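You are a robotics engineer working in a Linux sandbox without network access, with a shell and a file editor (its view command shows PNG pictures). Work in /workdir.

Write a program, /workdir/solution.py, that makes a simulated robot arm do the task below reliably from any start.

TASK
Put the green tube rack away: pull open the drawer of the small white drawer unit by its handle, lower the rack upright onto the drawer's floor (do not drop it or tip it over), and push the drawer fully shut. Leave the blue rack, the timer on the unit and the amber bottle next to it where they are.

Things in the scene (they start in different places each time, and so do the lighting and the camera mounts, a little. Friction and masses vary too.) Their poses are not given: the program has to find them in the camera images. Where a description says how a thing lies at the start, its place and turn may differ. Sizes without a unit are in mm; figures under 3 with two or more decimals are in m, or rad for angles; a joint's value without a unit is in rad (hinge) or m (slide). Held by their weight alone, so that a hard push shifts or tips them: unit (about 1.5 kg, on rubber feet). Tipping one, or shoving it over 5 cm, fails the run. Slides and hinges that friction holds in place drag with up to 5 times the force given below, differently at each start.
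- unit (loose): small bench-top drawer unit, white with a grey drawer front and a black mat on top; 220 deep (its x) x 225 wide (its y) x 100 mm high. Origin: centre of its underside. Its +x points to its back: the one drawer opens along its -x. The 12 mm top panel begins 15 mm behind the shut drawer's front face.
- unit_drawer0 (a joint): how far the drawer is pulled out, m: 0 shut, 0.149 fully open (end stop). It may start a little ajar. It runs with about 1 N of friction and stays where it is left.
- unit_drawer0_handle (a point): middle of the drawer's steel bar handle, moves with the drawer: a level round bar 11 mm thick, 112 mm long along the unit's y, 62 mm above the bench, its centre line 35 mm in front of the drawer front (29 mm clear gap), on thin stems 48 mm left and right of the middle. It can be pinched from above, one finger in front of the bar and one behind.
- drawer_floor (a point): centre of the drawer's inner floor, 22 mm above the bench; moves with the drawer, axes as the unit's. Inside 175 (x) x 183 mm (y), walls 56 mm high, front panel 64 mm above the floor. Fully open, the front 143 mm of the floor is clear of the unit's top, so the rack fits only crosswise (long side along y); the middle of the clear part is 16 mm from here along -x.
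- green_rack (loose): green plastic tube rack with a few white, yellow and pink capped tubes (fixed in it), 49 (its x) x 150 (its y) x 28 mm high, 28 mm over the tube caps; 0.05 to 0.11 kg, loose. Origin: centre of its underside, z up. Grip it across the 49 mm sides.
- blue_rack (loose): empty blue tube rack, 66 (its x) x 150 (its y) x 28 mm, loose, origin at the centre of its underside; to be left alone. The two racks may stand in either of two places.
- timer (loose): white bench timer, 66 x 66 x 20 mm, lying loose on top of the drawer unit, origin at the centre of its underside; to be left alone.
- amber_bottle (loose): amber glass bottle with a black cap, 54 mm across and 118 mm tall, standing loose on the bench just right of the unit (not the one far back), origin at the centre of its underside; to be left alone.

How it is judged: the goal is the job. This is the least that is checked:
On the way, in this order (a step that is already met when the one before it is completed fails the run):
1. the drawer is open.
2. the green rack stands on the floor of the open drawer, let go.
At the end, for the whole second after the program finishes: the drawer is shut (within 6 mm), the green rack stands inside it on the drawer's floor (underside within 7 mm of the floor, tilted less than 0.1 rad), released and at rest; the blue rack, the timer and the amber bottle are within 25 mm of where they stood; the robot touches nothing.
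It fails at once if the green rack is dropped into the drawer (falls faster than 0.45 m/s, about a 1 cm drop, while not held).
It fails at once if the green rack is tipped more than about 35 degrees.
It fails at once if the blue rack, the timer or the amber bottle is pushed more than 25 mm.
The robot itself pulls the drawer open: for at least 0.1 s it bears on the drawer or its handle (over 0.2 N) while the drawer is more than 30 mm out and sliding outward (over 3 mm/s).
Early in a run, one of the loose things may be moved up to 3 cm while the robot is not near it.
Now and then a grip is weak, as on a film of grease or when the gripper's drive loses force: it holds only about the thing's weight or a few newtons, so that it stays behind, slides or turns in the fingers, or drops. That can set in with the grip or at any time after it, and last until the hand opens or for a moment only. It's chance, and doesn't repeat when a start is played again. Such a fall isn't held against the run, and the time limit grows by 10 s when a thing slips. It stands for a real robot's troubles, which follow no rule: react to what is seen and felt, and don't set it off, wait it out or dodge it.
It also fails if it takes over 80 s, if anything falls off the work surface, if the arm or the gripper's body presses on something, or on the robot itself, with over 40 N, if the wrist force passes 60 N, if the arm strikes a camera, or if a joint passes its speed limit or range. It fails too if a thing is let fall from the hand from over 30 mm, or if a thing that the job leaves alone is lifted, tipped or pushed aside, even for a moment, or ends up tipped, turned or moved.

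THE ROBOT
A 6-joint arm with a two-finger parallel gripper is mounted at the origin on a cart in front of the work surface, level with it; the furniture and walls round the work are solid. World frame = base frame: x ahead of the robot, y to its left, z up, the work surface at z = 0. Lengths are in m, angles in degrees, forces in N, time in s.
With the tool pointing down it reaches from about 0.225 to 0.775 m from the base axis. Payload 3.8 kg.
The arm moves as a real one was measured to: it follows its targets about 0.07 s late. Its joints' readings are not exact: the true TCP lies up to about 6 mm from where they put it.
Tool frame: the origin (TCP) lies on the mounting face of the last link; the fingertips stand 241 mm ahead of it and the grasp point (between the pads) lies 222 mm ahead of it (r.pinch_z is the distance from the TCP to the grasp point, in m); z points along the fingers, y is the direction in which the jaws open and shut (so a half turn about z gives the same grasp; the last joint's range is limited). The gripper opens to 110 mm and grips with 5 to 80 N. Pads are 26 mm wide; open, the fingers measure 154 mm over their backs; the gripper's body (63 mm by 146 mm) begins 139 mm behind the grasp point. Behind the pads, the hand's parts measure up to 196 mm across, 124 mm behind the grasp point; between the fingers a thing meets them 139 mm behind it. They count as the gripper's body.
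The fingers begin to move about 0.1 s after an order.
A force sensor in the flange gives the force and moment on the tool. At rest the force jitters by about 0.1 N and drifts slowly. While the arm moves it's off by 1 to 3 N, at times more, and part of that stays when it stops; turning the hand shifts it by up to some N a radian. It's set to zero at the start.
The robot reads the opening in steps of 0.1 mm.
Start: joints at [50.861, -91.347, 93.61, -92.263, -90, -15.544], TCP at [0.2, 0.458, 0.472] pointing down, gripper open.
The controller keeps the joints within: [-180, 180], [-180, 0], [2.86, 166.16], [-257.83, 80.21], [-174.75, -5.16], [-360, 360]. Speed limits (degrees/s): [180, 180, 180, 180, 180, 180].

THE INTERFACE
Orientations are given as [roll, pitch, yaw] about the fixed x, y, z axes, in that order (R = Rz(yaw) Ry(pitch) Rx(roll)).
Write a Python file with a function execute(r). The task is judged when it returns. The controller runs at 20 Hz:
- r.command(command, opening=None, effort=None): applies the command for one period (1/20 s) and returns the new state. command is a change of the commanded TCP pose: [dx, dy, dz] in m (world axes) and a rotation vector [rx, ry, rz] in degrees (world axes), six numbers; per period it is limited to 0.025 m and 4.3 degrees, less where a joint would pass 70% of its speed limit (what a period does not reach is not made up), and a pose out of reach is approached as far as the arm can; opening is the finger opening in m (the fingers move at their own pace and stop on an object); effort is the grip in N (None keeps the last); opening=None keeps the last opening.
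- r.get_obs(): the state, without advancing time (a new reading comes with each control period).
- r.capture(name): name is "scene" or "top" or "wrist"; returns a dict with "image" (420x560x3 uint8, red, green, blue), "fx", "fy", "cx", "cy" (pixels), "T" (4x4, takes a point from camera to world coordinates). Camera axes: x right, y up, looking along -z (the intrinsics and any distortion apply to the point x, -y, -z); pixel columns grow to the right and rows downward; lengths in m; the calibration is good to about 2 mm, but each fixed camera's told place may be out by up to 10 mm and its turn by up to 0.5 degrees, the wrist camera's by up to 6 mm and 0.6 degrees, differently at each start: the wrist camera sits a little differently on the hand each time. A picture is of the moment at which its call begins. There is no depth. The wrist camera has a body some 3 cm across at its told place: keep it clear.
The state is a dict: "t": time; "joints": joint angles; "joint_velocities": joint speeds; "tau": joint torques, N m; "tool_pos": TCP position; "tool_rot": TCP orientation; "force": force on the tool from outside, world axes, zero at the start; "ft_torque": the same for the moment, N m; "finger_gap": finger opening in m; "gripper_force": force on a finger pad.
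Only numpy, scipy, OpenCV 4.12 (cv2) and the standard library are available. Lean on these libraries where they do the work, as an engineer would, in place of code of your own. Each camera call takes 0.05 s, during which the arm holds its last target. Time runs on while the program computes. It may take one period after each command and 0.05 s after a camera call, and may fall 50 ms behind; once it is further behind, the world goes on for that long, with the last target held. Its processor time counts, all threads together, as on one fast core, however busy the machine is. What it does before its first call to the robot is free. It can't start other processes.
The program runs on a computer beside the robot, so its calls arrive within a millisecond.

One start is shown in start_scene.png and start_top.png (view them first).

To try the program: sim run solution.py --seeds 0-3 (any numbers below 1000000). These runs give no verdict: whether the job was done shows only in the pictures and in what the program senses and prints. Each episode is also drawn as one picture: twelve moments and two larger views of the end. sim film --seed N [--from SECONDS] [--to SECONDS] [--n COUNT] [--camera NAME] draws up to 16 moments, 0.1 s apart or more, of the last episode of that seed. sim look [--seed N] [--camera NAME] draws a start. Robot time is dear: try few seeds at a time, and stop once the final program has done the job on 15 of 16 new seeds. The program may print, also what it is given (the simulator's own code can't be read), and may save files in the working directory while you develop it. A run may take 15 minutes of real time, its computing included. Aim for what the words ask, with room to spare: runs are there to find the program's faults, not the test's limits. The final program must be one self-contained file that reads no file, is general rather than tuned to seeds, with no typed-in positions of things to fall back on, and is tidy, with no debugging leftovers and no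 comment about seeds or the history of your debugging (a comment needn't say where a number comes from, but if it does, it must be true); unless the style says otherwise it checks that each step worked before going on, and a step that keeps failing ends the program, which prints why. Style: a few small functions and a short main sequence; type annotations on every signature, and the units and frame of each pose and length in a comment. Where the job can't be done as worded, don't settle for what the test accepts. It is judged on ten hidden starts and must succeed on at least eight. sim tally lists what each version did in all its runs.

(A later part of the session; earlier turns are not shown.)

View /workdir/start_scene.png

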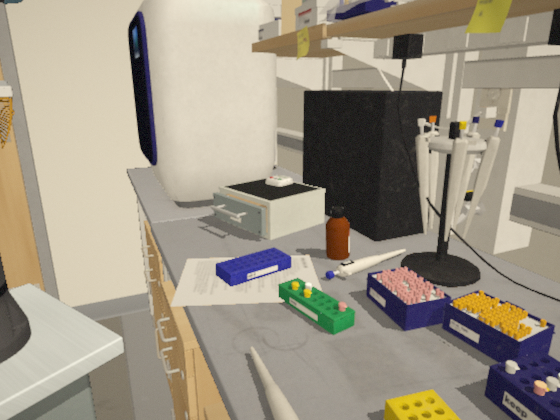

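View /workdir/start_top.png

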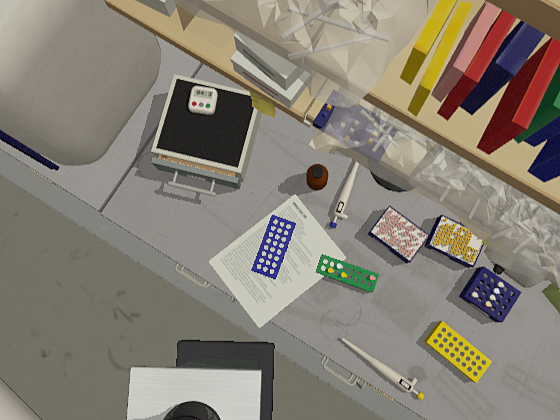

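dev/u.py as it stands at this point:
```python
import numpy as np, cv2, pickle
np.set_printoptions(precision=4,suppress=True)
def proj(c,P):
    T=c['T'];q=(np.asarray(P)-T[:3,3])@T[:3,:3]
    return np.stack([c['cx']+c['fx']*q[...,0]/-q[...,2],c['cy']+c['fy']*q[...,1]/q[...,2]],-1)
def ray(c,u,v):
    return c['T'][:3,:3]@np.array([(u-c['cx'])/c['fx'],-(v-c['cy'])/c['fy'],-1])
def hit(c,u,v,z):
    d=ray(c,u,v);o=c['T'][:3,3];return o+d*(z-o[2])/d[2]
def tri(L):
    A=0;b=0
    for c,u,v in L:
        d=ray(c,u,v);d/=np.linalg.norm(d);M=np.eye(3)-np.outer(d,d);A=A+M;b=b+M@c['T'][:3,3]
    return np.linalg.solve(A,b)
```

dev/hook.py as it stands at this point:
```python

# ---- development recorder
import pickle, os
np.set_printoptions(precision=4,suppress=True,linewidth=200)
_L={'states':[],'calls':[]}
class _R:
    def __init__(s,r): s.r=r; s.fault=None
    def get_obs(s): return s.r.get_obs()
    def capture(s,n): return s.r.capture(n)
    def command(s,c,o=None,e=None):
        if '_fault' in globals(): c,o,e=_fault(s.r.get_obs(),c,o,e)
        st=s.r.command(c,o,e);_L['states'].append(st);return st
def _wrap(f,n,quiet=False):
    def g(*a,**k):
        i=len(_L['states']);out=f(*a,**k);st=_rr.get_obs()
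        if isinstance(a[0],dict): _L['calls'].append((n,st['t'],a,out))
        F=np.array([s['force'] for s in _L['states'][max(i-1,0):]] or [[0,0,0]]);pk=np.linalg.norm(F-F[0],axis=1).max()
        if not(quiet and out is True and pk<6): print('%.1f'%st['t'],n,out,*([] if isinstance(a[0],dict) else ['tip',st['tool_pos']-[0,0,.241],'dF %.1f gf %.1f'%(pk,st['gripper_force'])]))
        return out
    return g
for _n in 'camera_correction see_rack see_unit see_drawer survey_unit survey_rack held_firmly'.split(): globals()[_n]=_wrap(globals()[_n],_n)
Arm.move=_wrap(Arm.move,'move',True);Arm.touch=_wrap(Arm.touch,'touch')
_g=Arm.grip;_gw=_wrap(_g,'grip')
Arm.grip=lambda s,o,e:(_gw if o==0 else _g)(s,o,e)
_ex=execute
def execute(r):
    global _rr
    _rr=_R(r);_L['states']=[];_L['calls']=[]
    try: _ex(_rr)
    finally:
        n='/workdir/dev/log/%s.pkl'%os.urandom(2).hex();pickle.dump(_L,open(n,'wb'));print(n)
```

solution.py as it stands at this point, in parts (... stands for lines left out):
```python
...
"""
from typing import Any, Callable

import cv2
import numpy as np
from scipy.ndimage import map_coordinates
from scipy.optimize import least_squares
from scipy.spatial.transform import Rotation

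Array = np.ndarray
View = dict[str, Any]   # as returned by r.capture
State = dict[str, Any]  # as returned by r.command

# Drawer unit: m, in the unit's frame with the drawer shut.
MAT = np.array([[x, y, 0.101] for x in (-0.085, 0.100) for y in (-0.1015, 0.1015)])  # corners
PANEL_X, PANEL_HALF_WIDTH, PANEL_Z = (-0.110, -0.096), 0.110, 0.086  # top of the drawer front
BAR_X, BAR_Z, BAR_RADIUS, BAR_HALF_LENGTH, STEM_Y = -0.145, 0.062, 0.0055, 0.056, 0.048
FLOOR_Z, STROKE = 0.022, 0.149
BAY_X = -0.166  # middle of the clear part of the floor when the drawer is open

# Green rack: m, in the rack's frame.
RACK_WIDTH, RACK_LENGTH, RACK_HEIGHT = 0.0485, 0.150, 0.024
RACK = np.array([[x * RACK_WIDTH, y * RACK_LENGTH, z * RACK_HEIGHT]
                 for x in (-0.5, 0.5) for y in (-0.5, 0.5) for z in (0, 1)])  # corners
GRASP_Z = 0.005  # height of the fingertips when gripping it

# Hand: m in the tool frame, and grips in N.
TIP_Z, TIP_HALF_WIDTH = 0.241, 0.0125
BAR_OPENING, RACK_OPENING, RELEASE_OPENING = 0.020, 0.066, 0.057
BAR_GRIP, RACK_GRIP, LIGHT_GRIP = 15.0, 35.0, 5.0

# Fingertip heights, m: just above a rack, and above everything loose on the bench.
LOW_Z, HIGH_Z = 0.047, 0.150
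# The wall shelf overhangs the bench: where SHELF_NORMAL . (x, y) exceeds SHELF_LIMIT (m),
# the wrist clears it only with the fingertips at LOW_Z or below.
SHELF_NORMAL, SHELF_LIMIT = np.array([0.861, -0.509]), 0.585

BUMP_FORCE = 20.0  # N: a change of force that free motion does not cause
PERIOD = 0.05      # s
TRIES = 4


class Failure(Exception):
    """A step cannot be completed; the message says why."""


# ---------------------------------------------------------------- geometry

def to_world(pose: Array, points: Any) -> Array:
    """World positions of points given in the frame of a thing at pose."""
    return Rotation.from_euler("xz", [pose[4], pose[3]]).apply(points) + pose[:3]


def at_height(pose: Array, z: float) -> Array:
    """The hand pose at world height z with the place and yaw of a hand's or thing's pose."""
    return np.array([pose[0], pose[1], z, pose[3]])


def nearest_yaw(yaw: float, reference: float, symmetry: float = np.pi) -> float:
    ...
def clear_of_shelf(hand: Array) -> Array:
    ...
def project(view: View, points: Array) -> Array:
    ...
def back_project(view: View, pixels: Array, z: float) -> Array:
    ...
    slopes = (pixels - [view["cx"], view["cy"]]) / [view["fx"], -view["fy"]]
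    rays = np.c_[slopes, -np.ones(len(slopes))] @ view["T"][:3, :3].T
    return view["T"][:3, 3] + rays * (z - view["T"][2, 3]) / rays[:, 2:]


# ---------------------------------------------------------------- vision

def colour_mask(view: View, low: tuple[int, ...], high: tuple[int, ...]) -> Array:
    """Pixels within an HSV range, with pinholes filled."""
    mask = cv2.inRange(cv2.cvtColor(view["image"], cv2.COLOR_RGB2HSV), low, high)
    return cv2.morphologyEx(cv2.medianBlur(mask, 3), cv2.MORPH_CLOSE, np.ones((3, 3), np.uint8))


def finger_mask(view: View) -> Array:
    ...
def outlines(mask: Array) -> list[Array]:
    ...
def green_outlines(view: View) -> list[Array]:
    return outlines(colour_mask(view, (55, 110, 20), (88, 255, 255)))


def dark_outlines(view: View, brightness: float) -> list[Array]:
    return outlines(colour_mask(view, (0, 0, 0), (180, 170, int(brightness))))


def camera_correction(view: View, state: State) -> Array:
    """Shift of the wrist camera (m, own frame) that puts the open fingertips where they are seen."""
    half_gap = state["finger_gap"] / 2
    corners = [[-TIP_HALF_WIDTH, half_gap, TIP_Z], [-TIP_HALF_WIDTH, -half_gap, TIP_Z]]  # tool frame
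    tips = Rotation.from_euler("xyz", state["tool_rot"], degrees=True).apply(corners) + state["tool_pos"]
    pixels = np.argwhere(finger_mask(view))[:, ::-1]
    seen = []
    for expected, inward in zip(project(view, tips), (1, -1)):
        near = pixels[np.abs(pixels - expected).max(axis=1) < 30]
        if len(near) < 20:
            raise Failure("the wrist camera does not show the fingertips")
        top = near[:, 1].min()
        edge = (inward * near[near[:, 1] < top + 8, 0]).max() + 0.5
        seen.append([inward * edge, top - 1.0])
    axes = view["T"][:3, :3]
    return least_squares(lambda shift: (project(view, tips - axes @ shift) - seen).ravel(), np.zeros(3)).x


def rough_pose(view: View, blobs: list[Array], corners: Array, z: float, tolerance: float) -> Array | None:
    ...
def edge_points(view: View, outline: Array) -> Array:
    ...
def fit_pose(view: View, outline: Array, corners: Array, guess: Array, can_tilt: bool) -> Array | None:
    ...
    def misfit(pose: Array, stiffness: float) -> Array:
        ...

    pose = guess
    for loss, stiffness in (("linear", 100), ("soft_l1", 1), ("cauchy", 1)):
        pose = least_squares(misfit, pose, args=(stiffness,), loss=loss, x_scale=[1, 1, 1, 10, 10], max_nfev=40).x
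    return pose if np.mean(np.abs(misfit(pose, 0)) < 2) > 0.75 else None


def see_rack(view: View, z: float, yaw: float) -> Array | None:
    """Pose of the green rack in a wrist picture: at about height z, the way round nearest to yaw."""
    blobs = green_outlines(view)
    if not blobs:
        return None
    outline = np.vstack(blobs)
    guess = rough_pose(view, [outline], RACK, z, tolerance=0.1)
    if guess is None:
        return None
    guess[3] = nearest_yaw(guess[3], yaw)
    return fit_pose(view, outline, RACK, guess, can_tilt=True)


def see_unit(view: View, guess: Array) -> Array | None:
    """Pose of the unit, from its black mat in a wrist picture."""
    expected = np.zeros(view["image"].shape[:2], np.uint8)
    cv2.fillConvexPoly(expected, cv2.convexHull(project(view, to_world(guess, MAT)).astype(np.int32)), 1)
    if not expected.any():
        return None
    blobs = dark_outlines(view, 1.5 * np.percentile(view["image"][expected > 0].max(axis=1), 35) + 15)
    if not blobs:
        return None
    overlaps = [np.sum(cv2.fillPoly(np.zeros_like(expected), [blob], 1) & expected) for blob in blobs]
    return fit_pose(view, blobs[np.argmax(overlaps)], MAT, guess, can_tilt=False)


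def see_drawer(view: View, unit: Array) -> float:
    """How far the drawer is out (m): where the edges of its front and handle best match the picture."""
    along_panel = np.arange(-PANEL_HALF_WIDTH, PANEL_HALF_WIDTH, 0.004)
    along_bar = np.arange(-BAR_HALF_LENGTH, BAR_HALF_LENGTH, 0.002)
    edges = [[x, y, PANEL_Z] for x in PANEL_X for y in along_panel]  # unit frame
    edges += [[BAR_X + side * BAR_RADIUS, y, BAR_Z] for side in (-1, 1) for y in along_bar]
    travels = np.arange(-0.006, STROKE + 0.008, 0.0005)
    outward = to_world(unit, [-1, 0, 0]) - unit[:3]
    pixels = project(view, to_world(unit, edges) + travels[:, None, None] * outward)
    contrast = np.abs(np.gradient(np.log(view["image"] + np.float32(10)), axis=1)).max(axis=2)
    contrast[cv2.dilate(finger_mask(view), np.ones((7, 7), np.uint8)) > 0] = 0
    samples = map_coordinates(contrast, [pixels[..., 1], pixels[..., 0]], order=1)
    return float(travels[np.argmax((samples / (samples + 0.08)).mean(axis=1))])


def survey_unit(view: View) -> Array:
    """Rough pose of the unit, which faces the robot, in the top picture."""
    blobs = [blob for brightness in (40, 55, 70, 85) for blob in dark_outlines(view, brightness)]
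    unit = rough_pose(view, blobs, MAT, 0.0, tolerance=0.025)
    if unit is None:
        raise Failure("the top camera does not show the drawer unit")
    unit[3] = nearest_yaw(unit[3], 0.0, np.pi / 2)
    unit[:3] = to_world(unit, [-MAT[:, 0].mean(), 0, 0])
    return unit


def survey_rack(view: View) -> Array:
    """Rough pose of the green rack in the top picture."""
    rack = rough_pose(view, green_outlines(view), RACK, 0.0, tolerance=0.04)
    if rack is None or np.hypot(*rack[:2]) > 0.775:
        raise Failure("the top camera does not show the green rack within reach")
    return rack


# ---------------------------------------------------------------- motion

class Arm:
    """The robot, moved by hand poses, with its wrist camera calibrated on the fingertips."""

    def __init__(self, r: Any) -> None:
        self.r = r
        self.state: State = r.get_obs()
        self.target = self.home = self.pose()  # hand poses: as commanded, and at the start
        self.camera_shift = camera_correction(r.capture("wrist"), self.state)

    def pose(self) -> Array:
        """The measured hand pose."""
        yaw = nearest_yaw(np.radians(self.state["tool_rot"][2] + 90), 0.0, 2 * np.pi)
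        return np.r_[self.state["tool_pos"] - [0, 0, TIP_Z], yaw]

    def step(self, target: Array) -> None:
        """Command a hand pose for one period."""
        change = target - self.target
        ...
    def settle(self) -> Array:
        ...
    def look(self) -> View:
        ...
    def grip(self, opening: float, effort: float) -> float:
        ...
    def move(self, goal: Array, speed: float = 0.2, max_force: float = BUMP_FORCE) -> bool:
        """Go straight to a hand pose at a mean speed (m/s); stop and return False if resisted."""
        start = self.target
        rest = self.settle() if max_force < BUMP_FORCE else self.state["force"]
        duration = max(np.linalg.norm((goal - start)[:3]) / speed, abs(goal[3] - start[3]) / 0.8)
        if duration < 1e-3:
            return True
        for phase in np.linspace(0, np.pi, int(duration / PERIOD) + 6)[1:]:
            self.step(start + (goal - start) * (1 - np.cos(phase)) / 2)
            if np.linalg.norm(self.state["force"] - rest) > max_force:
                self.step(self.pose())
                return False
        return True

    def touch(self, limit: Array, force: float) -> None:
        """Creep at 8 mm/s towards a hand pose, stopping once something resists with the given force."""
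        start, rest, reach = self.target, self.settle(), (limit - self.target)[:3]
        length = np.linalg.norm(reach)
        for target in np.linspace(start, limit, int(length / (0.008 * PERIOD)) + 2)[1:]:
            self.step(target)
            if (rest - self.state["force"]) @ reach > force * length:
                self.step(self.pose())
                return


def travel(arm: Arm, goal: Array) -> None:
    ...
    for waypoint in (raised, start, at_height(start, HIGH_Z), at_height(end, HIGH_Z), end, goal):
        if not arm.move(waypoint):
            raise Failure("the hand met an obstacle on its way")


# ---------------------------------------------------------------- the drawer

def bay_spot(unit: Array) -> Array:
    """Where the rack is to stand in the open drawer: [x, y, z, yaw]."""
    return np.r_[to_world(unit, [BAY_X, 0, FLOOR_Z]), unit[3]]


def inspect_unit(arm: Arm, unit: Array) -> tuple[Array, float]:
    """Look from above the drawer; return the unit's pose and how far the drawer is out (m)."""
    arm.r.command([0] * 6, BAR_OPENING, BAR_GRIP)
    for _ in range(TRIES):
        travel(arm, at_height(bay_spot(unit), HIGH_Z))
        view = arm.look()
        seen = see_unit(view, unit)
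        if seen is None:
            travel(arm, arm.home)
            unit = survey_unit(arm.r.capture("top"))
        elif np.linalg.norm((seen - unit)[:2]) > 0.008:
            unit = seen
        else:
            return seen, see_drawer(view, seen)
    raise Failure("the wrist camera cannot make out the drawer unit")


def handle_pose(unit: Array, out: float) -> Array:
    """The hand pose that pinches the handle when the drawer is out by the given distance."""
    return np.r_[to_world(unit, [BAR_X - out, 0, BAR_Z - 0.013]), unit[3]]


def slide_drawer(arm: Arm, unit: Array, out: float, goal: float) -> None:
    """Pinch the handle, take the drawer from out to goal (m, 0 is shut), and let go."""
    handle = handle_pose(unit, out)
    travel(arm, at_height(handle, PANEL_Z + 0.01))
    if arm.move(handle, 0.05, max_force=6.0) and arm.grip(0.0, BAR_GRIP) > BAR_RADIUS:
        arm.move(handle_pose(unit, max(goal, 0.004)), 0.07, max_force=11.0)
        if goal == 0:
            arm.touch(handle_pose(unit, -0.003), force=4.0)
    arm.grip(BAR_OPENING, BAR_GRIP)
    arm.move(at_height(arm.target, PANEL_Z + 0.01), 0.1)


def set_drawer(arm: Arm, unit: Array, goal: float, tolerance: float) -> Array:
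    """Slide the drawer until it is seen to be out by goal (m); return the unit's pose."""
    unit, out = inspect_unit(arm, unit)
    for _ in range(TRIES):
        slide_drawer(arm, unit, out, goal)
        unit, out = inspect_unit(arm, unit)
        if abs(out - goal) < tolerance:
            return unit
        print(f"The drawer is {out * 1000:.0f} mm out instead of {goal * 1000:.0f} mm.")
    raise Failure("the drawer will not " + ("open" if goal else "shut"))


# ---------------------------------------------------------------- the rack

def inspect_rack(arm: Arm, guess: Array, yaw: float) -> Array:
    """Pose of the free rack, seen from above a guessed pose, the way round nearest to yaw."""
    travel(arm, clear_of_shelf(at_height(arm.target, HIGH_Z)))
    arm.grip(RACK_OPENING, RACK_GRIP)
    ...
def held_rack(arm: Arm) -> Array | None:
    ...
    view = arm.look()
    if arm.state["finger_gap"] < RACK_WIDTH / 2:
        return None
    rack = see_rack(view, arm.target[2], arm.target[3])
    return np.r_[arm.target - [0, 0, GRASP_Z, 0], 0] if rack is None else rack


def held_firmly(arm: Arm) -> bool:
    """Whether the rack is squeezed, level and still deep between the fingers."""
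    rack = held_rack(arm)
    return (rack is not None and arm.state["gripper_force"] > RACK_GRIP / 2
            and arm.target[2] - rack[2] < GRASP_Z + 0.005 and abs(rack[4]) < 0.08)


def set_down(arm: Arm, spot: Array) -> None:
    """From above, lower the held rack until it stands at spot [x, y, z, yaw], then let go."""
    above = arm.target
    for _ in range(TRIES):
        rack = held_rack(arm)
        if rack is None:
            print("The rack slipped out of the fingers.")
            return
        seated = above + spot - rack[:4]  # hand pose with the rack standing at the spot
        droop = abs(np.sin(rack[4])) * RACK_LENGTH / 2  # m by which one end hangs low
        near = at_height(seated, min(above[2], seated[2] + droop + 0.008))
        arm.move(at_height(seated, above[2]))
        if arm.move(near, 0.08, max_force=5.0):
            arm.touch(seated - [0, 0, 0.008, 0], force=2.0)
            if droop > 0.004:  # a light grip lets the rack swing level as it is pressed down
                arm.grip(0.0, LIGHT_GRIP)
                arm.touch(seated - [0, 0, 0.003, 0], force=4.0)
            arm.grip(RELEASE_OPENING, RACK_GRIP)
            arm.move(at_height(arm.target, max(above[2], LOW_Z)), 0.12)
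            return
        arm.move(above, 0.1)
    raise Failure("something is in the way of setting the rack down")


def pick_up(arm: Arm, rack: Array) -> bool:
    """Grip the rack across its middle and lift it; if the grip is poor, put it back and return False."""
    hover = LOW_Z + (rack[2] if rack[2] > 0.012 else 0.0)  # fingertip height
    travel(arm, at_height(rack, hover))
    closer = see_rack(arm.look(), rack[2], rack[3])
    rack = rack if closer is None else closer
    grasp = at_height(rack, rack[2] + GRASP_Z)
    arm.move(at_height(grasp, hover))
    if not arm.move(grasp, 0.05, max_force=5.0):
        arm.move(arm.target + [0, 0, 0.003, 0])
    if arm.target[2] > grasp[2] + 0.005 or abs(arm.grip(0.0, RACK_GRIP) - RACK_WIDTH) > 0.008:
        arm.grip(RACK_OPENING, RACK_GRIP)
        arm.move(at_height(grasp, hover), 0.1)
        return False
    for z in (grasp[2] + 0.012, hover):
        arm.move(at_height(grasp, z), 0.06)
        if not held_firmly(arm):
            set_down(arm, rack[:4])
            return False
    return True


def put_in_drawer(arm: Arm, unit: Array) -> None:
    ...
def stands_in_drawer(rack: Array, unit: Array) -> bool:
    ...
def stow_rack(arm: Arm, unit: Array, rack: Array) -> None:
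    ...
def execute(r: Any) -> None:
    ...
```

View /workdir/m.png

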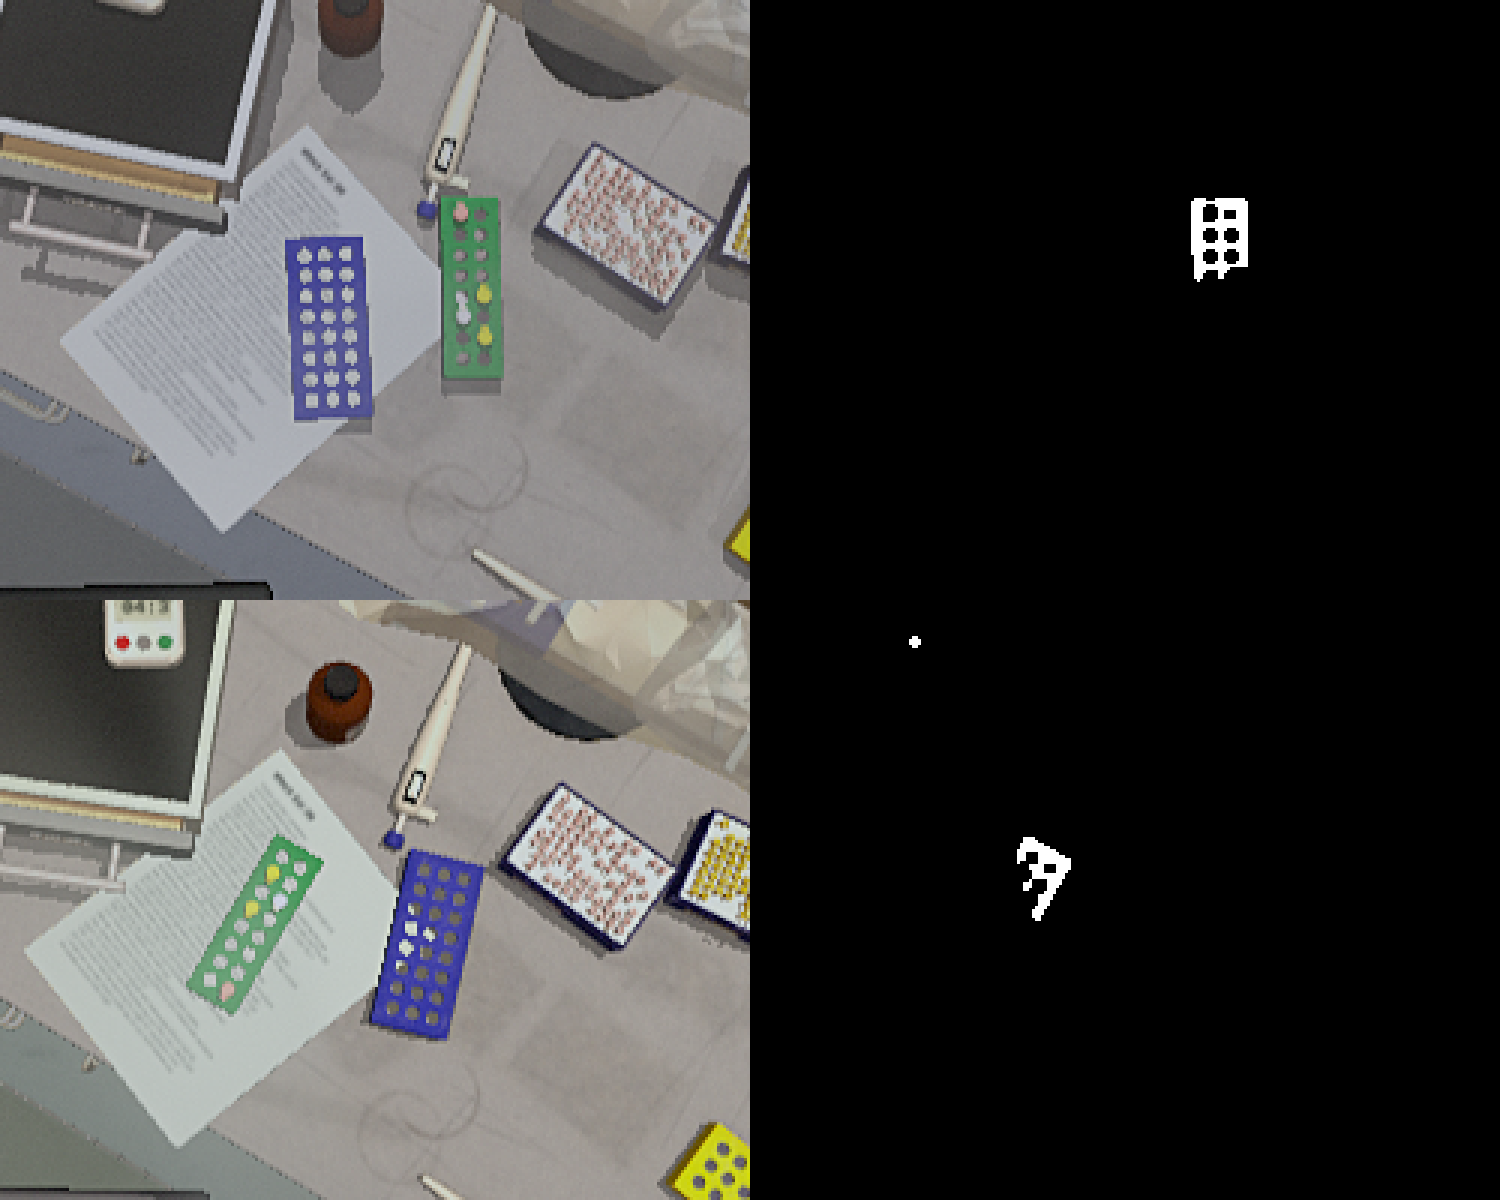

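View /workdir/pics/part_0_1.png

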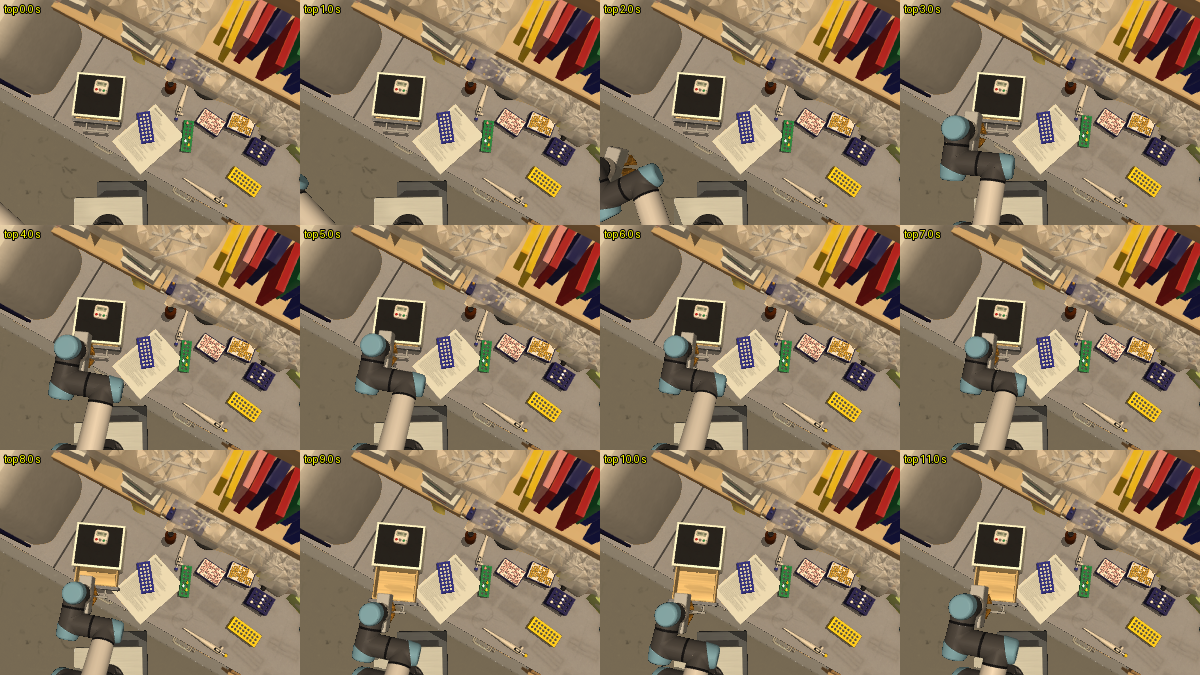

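```bash
cd /workdir; python3 - <<'E'
s=open('solution.py').read()
def rep(a,b):
    global s
    assert s.count(a)==1,(a,s.count(a));s=s.replace(a,b)
def between(a,b,new):
    global s
    i=s.index(a);j=s.index(b,i) if b else len(s);s=s[:i]+new+s[j:]
rep("from scipy.spatial.transform","from scipy.spatial import KDTree\nfrom scipy.spatial.transform")
between("# Drawer unit: m","BUMP_FORCE =",'''# Drawer unit: m, in the unit's frame with the drawer shut.
MAT = np.array([[x, y, 0.101] for x in (-0.085, 0.100) for y in (-0.1015, 0.1015)])  # corners
PANEL_X, PANEL_HALF_WIDTH, PANEL_Z = (-0.110, -0.096), 0.110, 0.086  # top of the drawer front
BAR_X, BAR_Z, BAR_RADIUS, BAR_HALF_LENGTH = -0.145, 0.062, 0.0055, 0.056
FLOOR_Z, STROKE = 0.022, 0.149
BAY_X = -0.166  # middle of the clear part of the floor when the drawer is open
UNIT_PARTS = (  # front x, back x, half width, top z, whether it moves with the drawer
    (-0.095, 0.110, 0.1125, 0.100, False),        # cabinet
    (-0.096, 0.090, 0.098, 0.078, True),          # drawer box
    (*PANEL_X, PANEL_HALF_WIDTH, PANEL_Z, True),  # drawer front
    (-0.151, -0.110, 0.062, 0.068, True))         # handle

# Green rack: m, in the rack's frame. The height is that of the green body, without the caps.
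RACK_WIDTH, RACK_LENGTH, RACK_HEIGHT = 0.0485, 0.150, 0.024
RACK = np.array([[x * RACK_WIDTH, y * RACK_LENGTH, z * RACK_HEIGHT]
                 for x in (-0.5, 0.5) for y in (-0.5, 0.5) for z in (0, 1)])  # corners
FOOTPRINT = np.array([[x * RACK_WIDTH, y * RACK_LENGTH, 0]
                      for x in (-0.5, 0, 0.5) for y in np.linspace(-0.5, 0.5, 11)])
GRASP_Z = 0.005  # height of the fingertips when gripping it

# Hand: m in the tool frame, and grips in N.
TIP_Z, TIP_HALF_WIDTH = 0.241, 0.0125
BAR_OPENING, RACK_OPENING = 0.020, 0.058
BAR_GRIP, RACK_GRIP, LIGHT_GRIP = 15.0, 35.0, 5.0
# Backs of the wedge-shaped fingers, open round the middle of the rack: m, in the rack's frame.
FINGERS = np.array([[side * (RACK_OPENING / 2 + thickness), y, z]
                    for z, thickness in ((0.028, 0.020), (0.067, 0.028), (0.085, 0.033), (0.099, 0.036))
                    for side in (-1, 1) for y in (-0.015, -0.005, 0.005, 0.015)])

# Fingertip heights, m: just above a rack, and above everything loose on the bench.
LOW_Z, HIGH_Z = 0.047, 0.150
# Limits set by the fixed furniture, as distances (m) from the base along the world direction INWARD:
# the bench's front edge, and where the wrist clears the shelf only with the fingertips at LOW_Z or below.
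INWARD, BENCH_EDGE, SHELF_LIMIT = np.array([0.861, -0.509]), 0.317, 0.585

''')
s=s.replace("SHELF_NORMAL","INWARD")
rep('''def at_height''','''def to_local(pose: Array, points: Array) -> Array:
    """World points in the frame of a thing at pose."""
    return (points - pose[:3]) @ Rotation.from_euler("xz", [pose[4], pose[3]]).as_matrix()


def at_height''')
between("def colour_mask","def camera_correction",'''def cleaned(mask: Array) -> Array:
    """A mask with its specks removed and its pinholes filled."""
    mask = cv2.medianBlur(mask.astype(np.uint8), 3)
    return cv2.morphologyEx(mask, cv2.MORPH_CLOSE, np.ones((3, 3), np.uint8))


def finger_mask(view: View) -> Array:
    """Pixels of the orange fingers."""
    return cleaned(cv2.inRange(cv2.cvtColor(view["image"], cv2.COLOR_RGB2HSV), (13, 205, 15), (25, 255, 255)))


def dark_mask(view: View, brightness: int) -> Array:
    """Grey or black pixels up to a brightness (0 to 255)."""
    return cleaned(cv2.inRange(cv2.cvtColor(view["image"], cv2.COLOR_RGB2HSV), (0, 0, 0), (180, 170, brightness)))


def colour_mask(view: View, channel: int) -> Array:
    """Pixels in which one colour channel stands out, whether in shadow or in glare."""
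    image = view["image"].astype(np.int16)
    lead = image[..., channel] - np.maximum(image[..., channel - 1], image[..., channel - 2])
    return cleaned(lead > 6 + 0.1 * image[..., channel])


def outlines(mask: Array) -> list[Array]:
    """Outer contours (pixels) of the sizeable blobs in a mask."""
    contours, _ = cv2.findContours(mask, cv2.RETR_EXTERNAL, cv2.CHAIN_APPROX_NONE)
    return [c[:, 0] for c in contours if cv2.contourArea(c) > 200]


def mask_points(view: View, mask: Array) -> Array:
    """World (x, y) of a sample of a mask's pixels, taken to be as high as a rack."""
    return back_project(view, 2 * np.argwhere(mask[::2, ::2])[:, ::-1], RACK_HEIGHT)[:, :2]


''')
rep("TRIES = 4\n","TRIES = 4\nGREEN, BLUE = 1, 2               # picture channels\nDARK_LEVELS = range(40, 131, 15)  # brightness thresholds at which the mat is sought\n")
between("def see_rack","def see_drawer",'''def see_rack(view: View, z: float, yaw: float) -> Array | None:
    """Pose of the green rack in a wrist picture: at about height z, the way round nearest to yaw."""
    outline = max(outlines(colour_mask(view, GREEN)), key=cv2.contourArea, default=None)
    guess = None if outline is None else rough_pose(view, [outline], RACK, z, tolerance=0.1)
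    if guess is None:
        return None
    guess[3] = nearest_yaw(guess[3], yaw)
    return fit_pose(view, outline, RACK, guess, can_tilt=True)


def see_unit(view: View, guess: Array) -> Array | None:
    """Pose of the unit, from its black mat in a wrist picture."""
    expected = np.zeros(view["image"].shape[:2], np.uint8)
    cv2.fillConvexPoly(expected, cv2.convexHull(project(view, to_world(guess, MAT)).astype(np.int32)), 1)
    for brightness in DARK_LEVELS:
        for blob in outlines(dark_mask(view, brightness)):
            if np.sum(cv2.fillPoly(np.zeros_like(expected), [blob], 1) & expected) > 0.45 * expected.sum():
                unit = fit_pose(view, blob, MAT, guess, can_tilt=False)
                if unit is not None and abs(unit[2]) < 0.012:
                    return unit
    return None


''')
rep("for brightness in (40, 55, 70, 85) for blob in dark_outlines(view, brightness)","for brightness in DARK_LEVELS for blob in outlines(dark_mask(view, brightness))")
rep("green_outlines(view), RACK","outlines(colour_mask(view, GREEN)), RACK")
between("def bay_spot","def inspect_unit","")
between("def handle_pose","def slide_drawer","")
rep('''# ---------------------------------------------------------------- motion
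''','''def survey_clutter(view: View, rack: Array) -> Array:
    """World (x, y) points on the coloured or thin white things in the top picture, bar the green rack."""
    image = cv2.blur(view["image"], (3, 3))
    thin = cv2.morphologyEx(image[..., 0], cv2.MORPH_TOPHAT, np.ones((11, 11), np.uint8)) > 45
    coloured = np.ptp(image, axis=2) > 15 + 0.25 * image.max(axis=2)
    points = mask_points(view, cleaned(thin | coloured))
    offsets = np.abs(to_local(rack, np.c_[points, np.zeros(len(points))])[:, :2])
    return points[(offsets > RACK.max(axis=0)[:2] + 0.012).any(axis=1)]


# ---------------------------------------------------------------- planning

def bay_spot(unit: Array) -> Array:
    """Where the rack is to stand in the open drawer: [x, y, z, yaw]."""
    return np.r_[to_world(unit, [BAY_X, 0, FLOOR_Z]), unit[3]]


def handle_pose(unit: Array, out: float) -> Array:
    """The hand pose that pinches the handle when the drawer is out by the given distance (m)."""
    return np.r_[to_world(unit, [BAR_X - out, 0, BAR_Z - 0.013]), unit[3]]


def on_bench(rack: Array) -> bool:
    """Whether a rack at this pose stands on the bench itself."""
    return rack[2] < 0.009


def in_drawer(rack: Array, unit: Array) -> bool:
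    """Whether a rack at this pose stands level on the open drawer's floor."""
    offset = rack[:4] - bay_spot(unit)
    return np.hypot(*offset[:2]) < 0.055 and abs(offset[2]) < 0.014 and abs(rack[4]) < 0.2


def unit_clearance(points: Array, unit: Array, out: float) -> Array:
    """Least level distance (m) from each set of world points to the unit, with the drawer out by out (m)."""
    x, y, z = np.moveaxis(to_local(unit, points), -1, 0)
    gaps = []
    for front, back, half_width, top, slides in UNIT_PARTS:
        along = np.maximum(front - slides * out - x, x - back + slides * out)
        gaps.append(np.where(z < top + 0.008, np.maximum(along, np.abs(y) - half_width), np.inf))
    return np.min(gaps, axis=(0, -1))


def clutter_clearance(points: Array, clutter: Array, enough: float) -> Array:
    """Least level distance (m), up to enough, from each set of world points to the clutter's (x, y) points."""
    distances, _ = KDTree(clutter).query(points[..., :2], distance_upper_bound=enough)
    return np.minimum(distances.min(axis=-1), enough)


def drawer_room(rack: Array, unit: Array) -> float:
    """Room (m) that the open drawer would leave for the rack and the fingers round it."""
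    return float(unit_clearance(to_world(rack, np.r_[FOOTPRINT, FINGERS]), unit, STROKE))


def choose_grasp(rack: Array, unit: Array, out: float, clutter: Array) -> Array:
    """The hand pose across the rack, as near its middle as leaves room for the fingers."""
    shifts = np.linspace(-0.05, 0.05, 21)  # m along the rack's y
    fingers = np.array([to_world(rack, FINGERS + [0, shift, 0]) for shift in shifts])
    room = clutter_clearance(fingers[:, FINGERS[:, 2] < LOW_Z], clutter, enough=0.008)
    if on_bench(rack):
        room = np.minimum(room, unit_clearance(fingers, unit, out))
    shift = shifts[np.argmax(room - 0.05 * np.abs(shifts))]
    return np.r_[to_world(rack, [0, shift, GRASP_Z]), rack[3]]


def exit_from_handle(rack: Array, unit: Array, out: float) -> Array:
    """The change of hand pose that draws the rack out from under the handle; zero if it is not there."""
    x, y, _ = to_local(unit, to_world(rack, FOOTPRINT)).T
    beneath = x[np.abs(y) < BAR_HALF_LENGTH + 0.02] - (BAR_X - out - 2 * BAR_RADIUS)
    distance = beneath.max(initial=0.0) if on_bench(rack) else 0.0
    return handle_pose(unit, distance) - handle_pose(unit, 0.0)


def parking_spot(rack: Array, unit: Array, clutter: Array) -> Array:
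    """A free spot [x, y, z, yaw] for the rack on the bench nearby, to the right of the drawer's path."""
    places = rack[:3] + np.mgrid[-0.3:0.3:0.015, -0.45:0.15:0.015, 0:1].reshape(3, -1).T
    depth = places[:, :2] @ INWARD
    places = places[(depth > BENCH_EDGE) & (depth < SHELF_LIMIT) & (to_local(unit, places)[:, 1] < 0)]
    options = []
    for turn in np.radians(np.arange(-90, 90, 15)):
        points = places[:, None] + to_world(np.r_[0, 0, 0, rack[3] + turn, 0], np.r_[FOOTPRINT, FINGERS])
        fits = ((unit_clearance(points, unit, STROKE) > 0.012)
                & ((points[..., :2] @ INWARD).min(axis=1) > BENCH_EDGE + 0.025))
        for place, room in zip(places[fits], clutter_clearance(points[fits], clutter, enough=0.035)):
            if room > 0.015:
                cost = 0.03 * np.linalg.norm(place - rack[:3]) + 0.002 * abs(turn) - room
                options.append((cost, *place, rack[3] + turn))
    if not options:
        raise Failure("the rack is in the drawer's way and there is no free spot for it")
    return np.array(min(options)[1:])


# ---------------------------------------------------------------- motion
''')
rep('''        self.target = self.home = self.pose()  # hand poses: as commanded, and at the start
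''','''        self.target = self.home = self.pose(0.0)  # hand poses: as commanded, and at the start
''')
rep('''    def pose(self) -> Array:
        """The measured hand pose."""
        yaw = nearest_yaw(np.radians(self.state["tool_rot"][2] + 90), 0.0, 2 * np.pi)''','''    def pose(self, near_yaw: float) -> Array:
        """The measured hand pose, its yaw within half a turn of near_yaw."""
        yaw = nearest_yaw(np.radians(self.state["tool_rot"][2] + 90), near_yaw, 2 * np.pi)''')
s=s.replace("self.step(self.pose())","self.step(self.pose(start[3]))")
between("def set_drawer","# ------",'''def set_drawer(arm: Arm, unit: Array, goal: float, tolerance: float) -> Array:
    """Slide the drawer until it is seen to be out by goal, within tolerance (m); return the unit's pose."""
    unit, out = inspect_unit(arm, unit)
    for _ in range(TRIES):
        slide_drawer(arm, unit, out, goal)
        unit, out = inspect_unit(arm, unit)
        if abs(out - goal) < tolerance:
            return unit
        print(f"The drawer is {out * 1000:.0f} mm out instead of {goal * 1000:.0f} mm.")
    raise Failure("the drawer will not " + ("open" if goal else "shut"))


''')
between("def held_firmly","def set_down",'''def held_firmly(arm: Arm, expected: Array) -> bool:
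    """Whether the rack is being squeezed and has kept the height and tilt of its expected pose."""
    rack = held_rack(arm)
    return (rack is not None and arm.state["gripper_force"] > RACK_GRIP / 2
            and expected[2] - rack[2] < 0.006 and abs(rack[4] - expected[4]) < 0.08)


''')
between("def pick_up",None,'''def pick_up(arm: Arm, rack: Array, unit: Array, out: float) -> bool:
    """Grip the rack and lift it, with the drawer out by out (m); if the grip is poor, let go and return False."""
    hover = LOW_Z + (0.0 if on_bench(rack) else rack[2])  # fingertip height
    view = arm.look()
    clutter = mask_points(view, colour_mask(view, BLUE))
    travel(arm, at_height(choose_grasp(rack, unit, out, clutter), hover))
    closer = see_rack(arm.look(), rack[2], rack[3])
    rack = rack if closer is None else closer
    grasp = choose_grasp(rack, unit, out, clutter)
    arm.move(at_height(grasp, hover))
    if not arm.move(grasp, 0.05, max_force=5.0):
        grasp = arm.target + [0, 0, 0.003, 0]
        arm.move(grasp)
    too_shallow = to_local(rack, grasp[:3])[2] > RACK_HEIGHT - 0.007
    if too_shallow or abs(arm.grip(0.0, RACK_GRIP) - RACK_WIDTH) > 0.008:
        arm.grip(RACK_OPENING, RACK_GRIP)
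        arm.move(at_height(grasp, hover), 0.1)
        return False
    aside = exit_from_handle(rack, unit, out)
    arm.move(grasp + [0, 0, 0.012, 0], 0.06)
    for lift in (0.012, hover - grasp[2]):
        arm.move(grasp + aside + [0, 0, lift, 0], 0.06)
        if not held_firmly(arm, rack + [0, 0, lift, 0, 0]):
            print("The grip on the rack is weak.")
            set_down(arm, rack[:4] + aside)
            return False
    return True


def clear_drawer_path(arm: Arm, top: View) -> tuple[Array, Array]:
    """Find the unit and the rack, park the rack if it is in the drawer's way, and return both poses."""
    rough_unit, rough_rack = survey_unit(top), survey_rack(top)
    if drawer_room(rough_rack, rough_unit) > 0.045:
        return rough_unit, rough_rack
    unit, out = inspect_unit(arm, rough_unit)
    rack = inspect_rack(arm, rough_rack, unit[3])
    top_error = (rough_unit - unit + rough_rack - rack)[:2] / 2
    for _ in range(TRIES):
        if on_bench(rack) and drawer_room(rack, unit) > 0.004:
            return unit, rack
        spot = parking_spot(np.r_[at_height(rack, unit[2]), 0], unit, survey_clutter(top, rough_rack) - top_error)
        if pick_up(arm, rack, unit, out):
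            carry(arm, at_height(spot, LOW_Z))
            set_down(arm, spot)
        rack = inspect_rack(arm, arm.target, unit[3])
    raise Failure("the rack could not be moved out of the drawer's way")


def stow_rack(arm: Arm, unit: Array, rack: Array) -> None:
    """Move the rack into the open drawer, until it is seen standing there."""
    rack = inspect_rack(arm, rack, unit[3])
    for _ in range(TRIES):
        if pick_up(arm, rack, unit, STROKE):
            travel(arm, at_height(bay_spot(unit), HIGH_Z))
            seen = see_unit(arm.look(), unit)
            unit = unit if seen is None else seen
            set_down(arm, bay_spot(unit))
        rack = inspect_rack(arm, arm.target, unit[3])
        if in_drawer(rack, unit):
            return
        print("The rack does not stand in the drawer yet.")
    raise Failure("the rack could not be put into the drawer")


def execute(r: Any) -> None:
    try:
        arm = Arm(r)
        unit, rack = clear_drawer_path(arm, r.capture("top"))
        unit = set_drawer(arm, unit, goal=STROKE - 0.001, tolerance=0.006)
        stow_rack(arm, unit, rack)
        set_drawer(arm, unit, goal=0.0, tolerance=0.003)
        print("The rack is in the drawer and the drawer is shut.")
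    except Failure as why:
        print(f"Stopped: {why}.")
''')
rep("carry(arm, at_height(spot, LOW_Z))","travel(arm, at_height(spot, HIGH_Z))")
open('solution.py','w').write(s)
E
cd dev; sed -i 's/survey_rack held_firmly/survey_rack held_firmly choose_grasp parking_spot drawer_room exit_from_handle/' hook.py
cat > g.py <<'E'
exec(open('e.py').read().split('for l in')[0])
import time,glob
I=[];n=0
for l in open('looks.txt'):
    s,f=l.split();top['image']=cv2.imread(f)[...,::-1].copy()
    try:
        u=S.survey_unit(top);r=S.survey_rack(top);r[3]=S.nearest_yaw(r[3],u[3]);room=S.drawer_room(r,u);n+=room<.045
        if room>.012: continue
        t=time.process_time();c=S.survey_clutter(top,r);p=np.r_[S.parking_spot(r,u,c),0];P=S.to_world(p,np.r_[S.FOOTPRINT,S.FINGERS]);t=time.process_time()-t
        g=S.choose_grasp(r,u,.02,c);sh=S.to_local(r,g[:3])[1]
        print(s,'room %.3f'%room,p,'clear %.3f'%S.clutter_clearance(P,c,.1),'t %.2f'%t,'shift %.3f'%sh,'%.3f'%S.unit_clearance(S.to_world(r,S.FINGERS+[0,sh,0]),u,.02),S.exit_from_handle(r,u,.02)[0].round(3))
        i=cv2.imread(f)
        for q in S.project(top,np.c_[c,np.full(len(c),.024)]).round().astype(int): i[q[1],q[0]]=(0,0,255)
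        for q in S.project(top,P*[1,1,0]).round().astype(int): cv2.circle(i,tuple(map(int,q)),1,(255,0,255),-1)
        i=cv2.resize(i[100:400,130:480],None,fx=1.2,fy=1.2);cv2.putText(i,s,(5,25),0,.9,(0,0,255),2);I.append((room,i))
    except S.Failure as e: print(s,e,f)
print(n);I=[i for _,i in sorted(I,key=lambda k:k[0])]
cv2.imwrite('../m.png',np.vstack([np.hstack(I[k:k+4]) for k in (0,4,8,12)]))
for f in glob.glob('log/*.pkl'):
    w=0
    for n,t,a,out in pickle.load(open(f,'rb'))['calls']:
        if n in('see_rack','see_unit'):
            o=getattr(S,n)(*a);w=np.maximum(w,abs(o-out))
    print(f,w)
print(S.clutter_clearance(np.zeros((2,3,3)),np.zeros((0,2)),.01))
E
python3 g.py
```

View /workdir/m.png

```text
101 room 0.008 [ 0.4294 -0.1722  0.     -1.7646  0.    ] clear 0.042 t 0.18 shift -0.020 0.012 0.0
106 room -0.009 [ 0.3893 -0.1412  0.      0.1025  0.    ] clear 0.037 t 0.17 shift -0.005 0.047 0.0
107 room -0.055 [ 0.244  -0.4038  0.      0.0798  0.    ] clear 0.035 t 0.15 shift -0.030 0.012 0.0
109 room -0.058 [ 0.358  -0.1957  0.     -0.954   0.    ] clear 0.058 t 0.17 shift 0.000 0.030 0.0
126 room -0.043 [ 0.4566 -0.2081  0.     -0.7902  0.    ] clear 0.043 t 0.17 shift 0.000 0.024 -0.014
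127 room -0.042 [ 0.4257 -0.1672  0.      0.2306  0.    ] clear 0.063 t 0.15 shift 0.000 0.008 0.0
131 room -0.018 [ 0.4475 -0.1782  0.     -0.8124  0.    ] clear 0.046 t 0.18 shift 0.000 0.057 0.0
137 room -0.009 [ 0.4158 -0.1507  0.     -0.5565  0.    ] clear 0.053 t 0.17 shift 0.000 0.061 0.0
138 room -0.006 [ 0.4126 -0.1389  0.      0.5539  0.    ] clear 0.042 t 0.16 shift 0.000 0.040 0.0
145 room -0.033 [ 0.4921 -0.1534  0.      0.3713  0.    ] clear 0.041 t 0.16 shift 0.010 0.009 0.0
153 room -0.091 [ 0.2711 -0.4426  0.      0.1507  0.    ] clear 0.036 t 0.16 shift -0.050 0.009 -0.022
168 room -0.017 [ 0.4363 -0.1575  0.     -1.2812  0.    ] clear 0.039 t 0.18 shift 0.000 0.074 0.0
189 room 0.012 [ 0.4193 -0.2107  0.      0.9118  0.    ] clear 0.044 t 0.18 shift 0.000 0.069 0.0
190 room 0.007 [ 0.4416 -0.1947  0.      1.0034  0.    ] clear 0.037 t 0.18 shift 0.010 0.009 0.0
209 room -0.034 [ 0.398  -0.1599  0.     -0.2313  0.    ] clear 0.038 t 0.15 shift -0.005 0.012 0.0
212 room -0.002 [ 0.4258 -0.2257  0.     -0.6374  0.    ] clear 0.040 t 0.17 shift 0.000 0.099 0.0
215 room 0.008 [ 0.4434 -0.1695  0.      0.1113  0.    ] clear 0.045 t 0.20 shift 0.000 0.107 0.0
217 room -0.005 [ 0.4558 -0.1637  0.      0.3963  0.    ] clear 0.037 t 0.16 shift 0.000 0.011 0.0
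33
log/46b0.pkl [0.     0.     0.0002 0.0002 0.0012]
log/17ad.pkl [0.0232 0.0025 0.0003 0.0054 0.0376]
log/6797.pkl [0.0005 0.001  0.0027 0.0003 0.0007]
log/56d7.pkl [0.     0.     0.0001 0.0003 0.0016]
log/95ab.pkl [0.0153 0.0047 0.0004 0.0056 0.0019]
[0.01 0.01]
```

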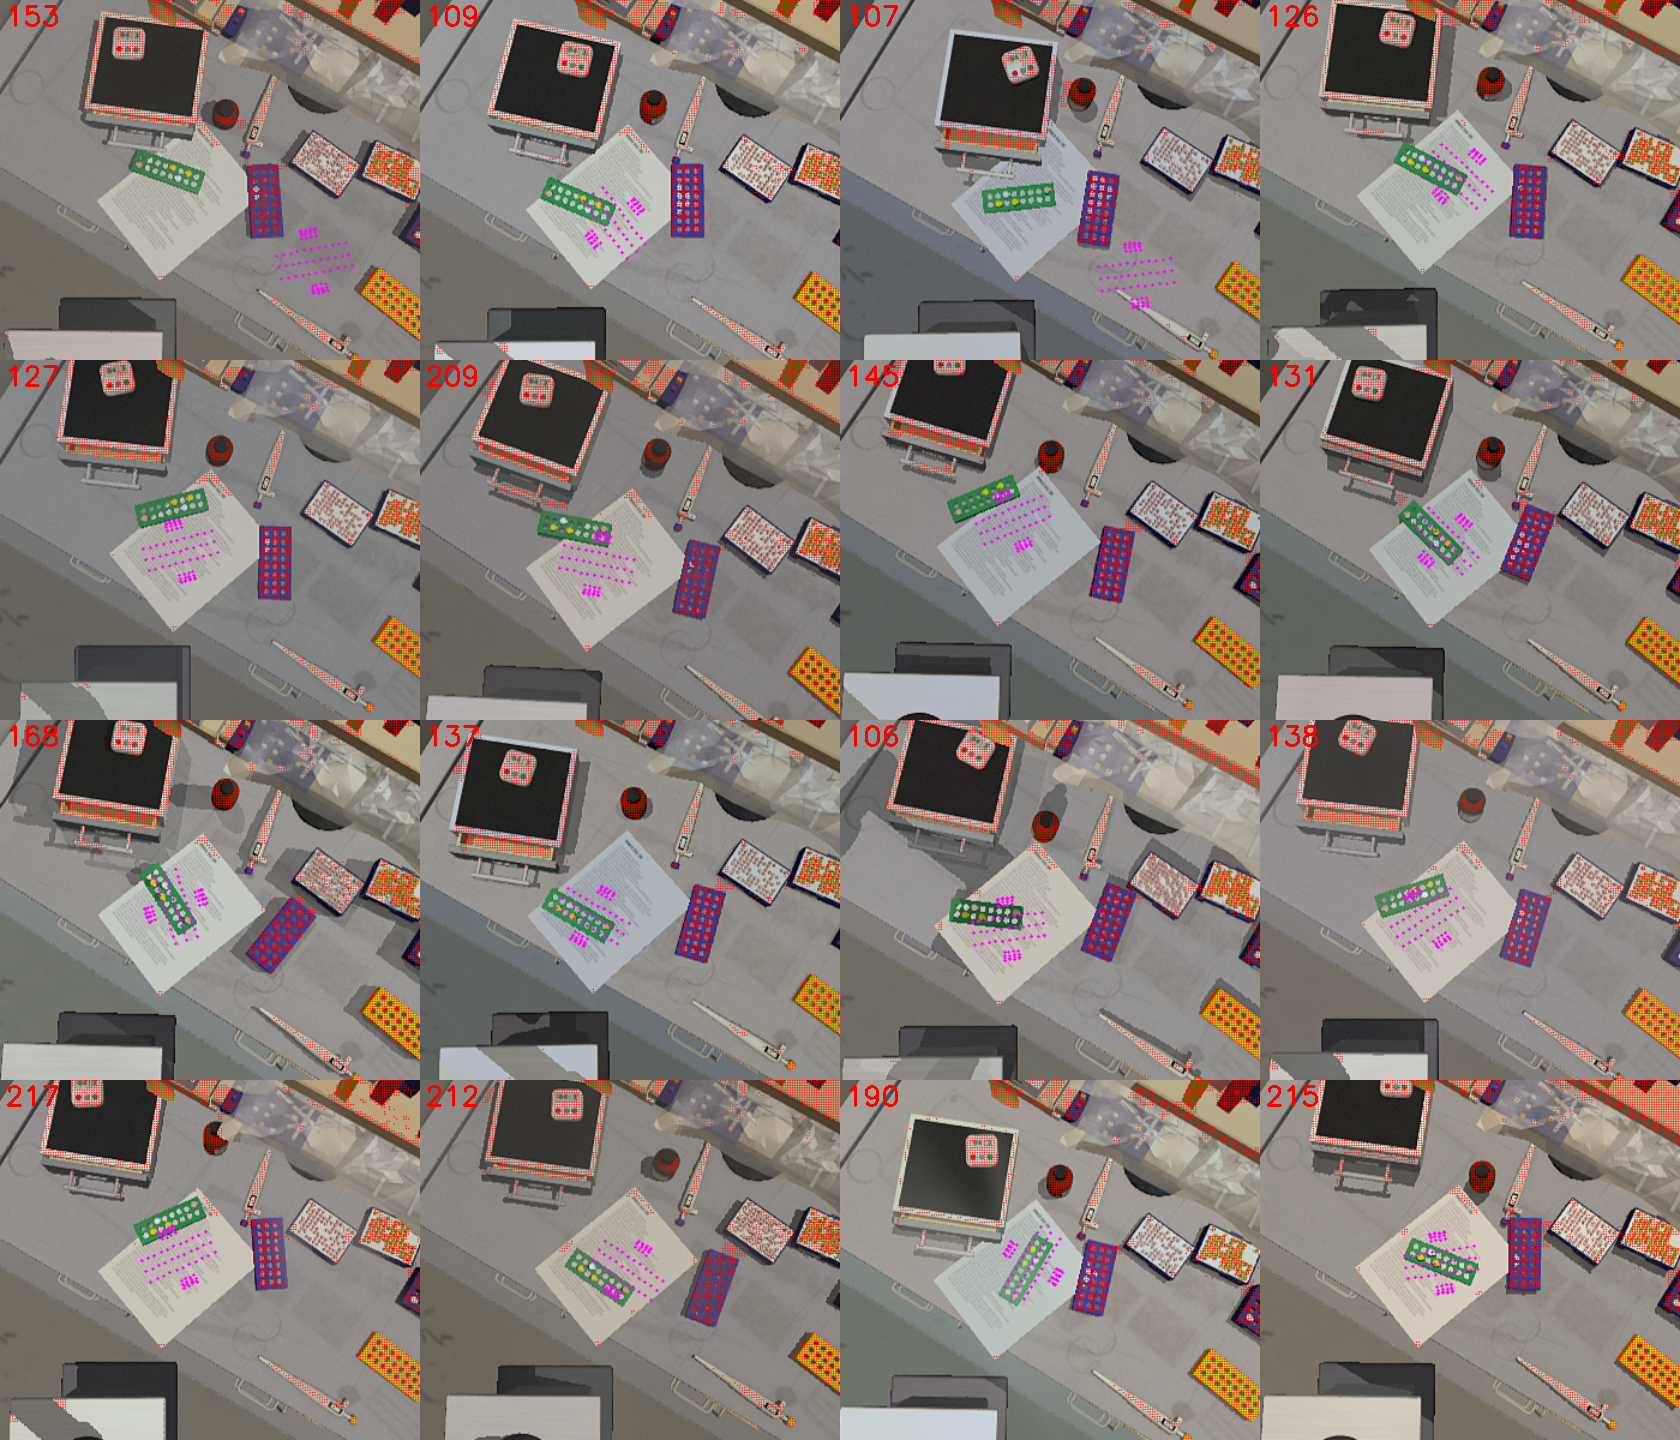

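```bash
cd /workdir/dev; cat > h.py <<'E'
import sys,glob,time;sys.path.insert(0,'..')
from u import *
import solution as S
I=[];T=0
for f in glob.glob('log/*.pkl'):
    for n,t,a,out in pickle.load(open(f,'rb'))['calls']:
        if n in('see_rack','see_unit'):
            t0=time.process_time();o=getattr(S,n)(*a);T=max(T,time.process_time()-t0)
            if o is None or out is None or abs(o-out)[:3].max()>.003:
                print(f,n,t,o,out);i=a[0]['image'][...,::-1].copy();cv2.drawContours(i,S.outlines(S.dark_mask(a[0],40) if n=='see_unit' else S.colour_mask(a[0],1)),-1,(0,0,255));I.append(i)
print(T)
if I: cv2.imwrite('../m.png',np.hstack(I[:3]))
E
python3 h.py
```

View /workdir/m.png

```text
log/17ad.pkl see_unit 4.15 [ 0.6257  0.0282 -0.0025 -0.1091 -0.    ] [ 0.6025  0.0307 -0.0024 -0.1145 -0.    ]
log/17ad.pkl see_unit 23.0 [ 0.6227  0.0285 -0.0027 -0.1152  0.    ] [ 0.6025  0.0308 -0.0027 -0.1151 -0.    ]
log/17ad.pkl see_unit 29.5 [ 0.6185  0.029  -0.0024 -0.1115  0.    ] [ 0.6024  0.0308 -0.0024 -0.1145  0.    ]
log/17ad.pkl see_unit 38.3 [ 0.6255  0.0282 -0.0025 -0.1095  0.    ] [ 0.6025  0.0307 -0.0025 -0.1146  0.    ]
log/95ab.pkl see_unit 37.9 [ 0.6428  0.0279 -0.0025 -0.2911 -0.    ] [ 0.6275  0.0326 -0.0021 -0.2855 -0.    ]
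0.04995647999999986
```

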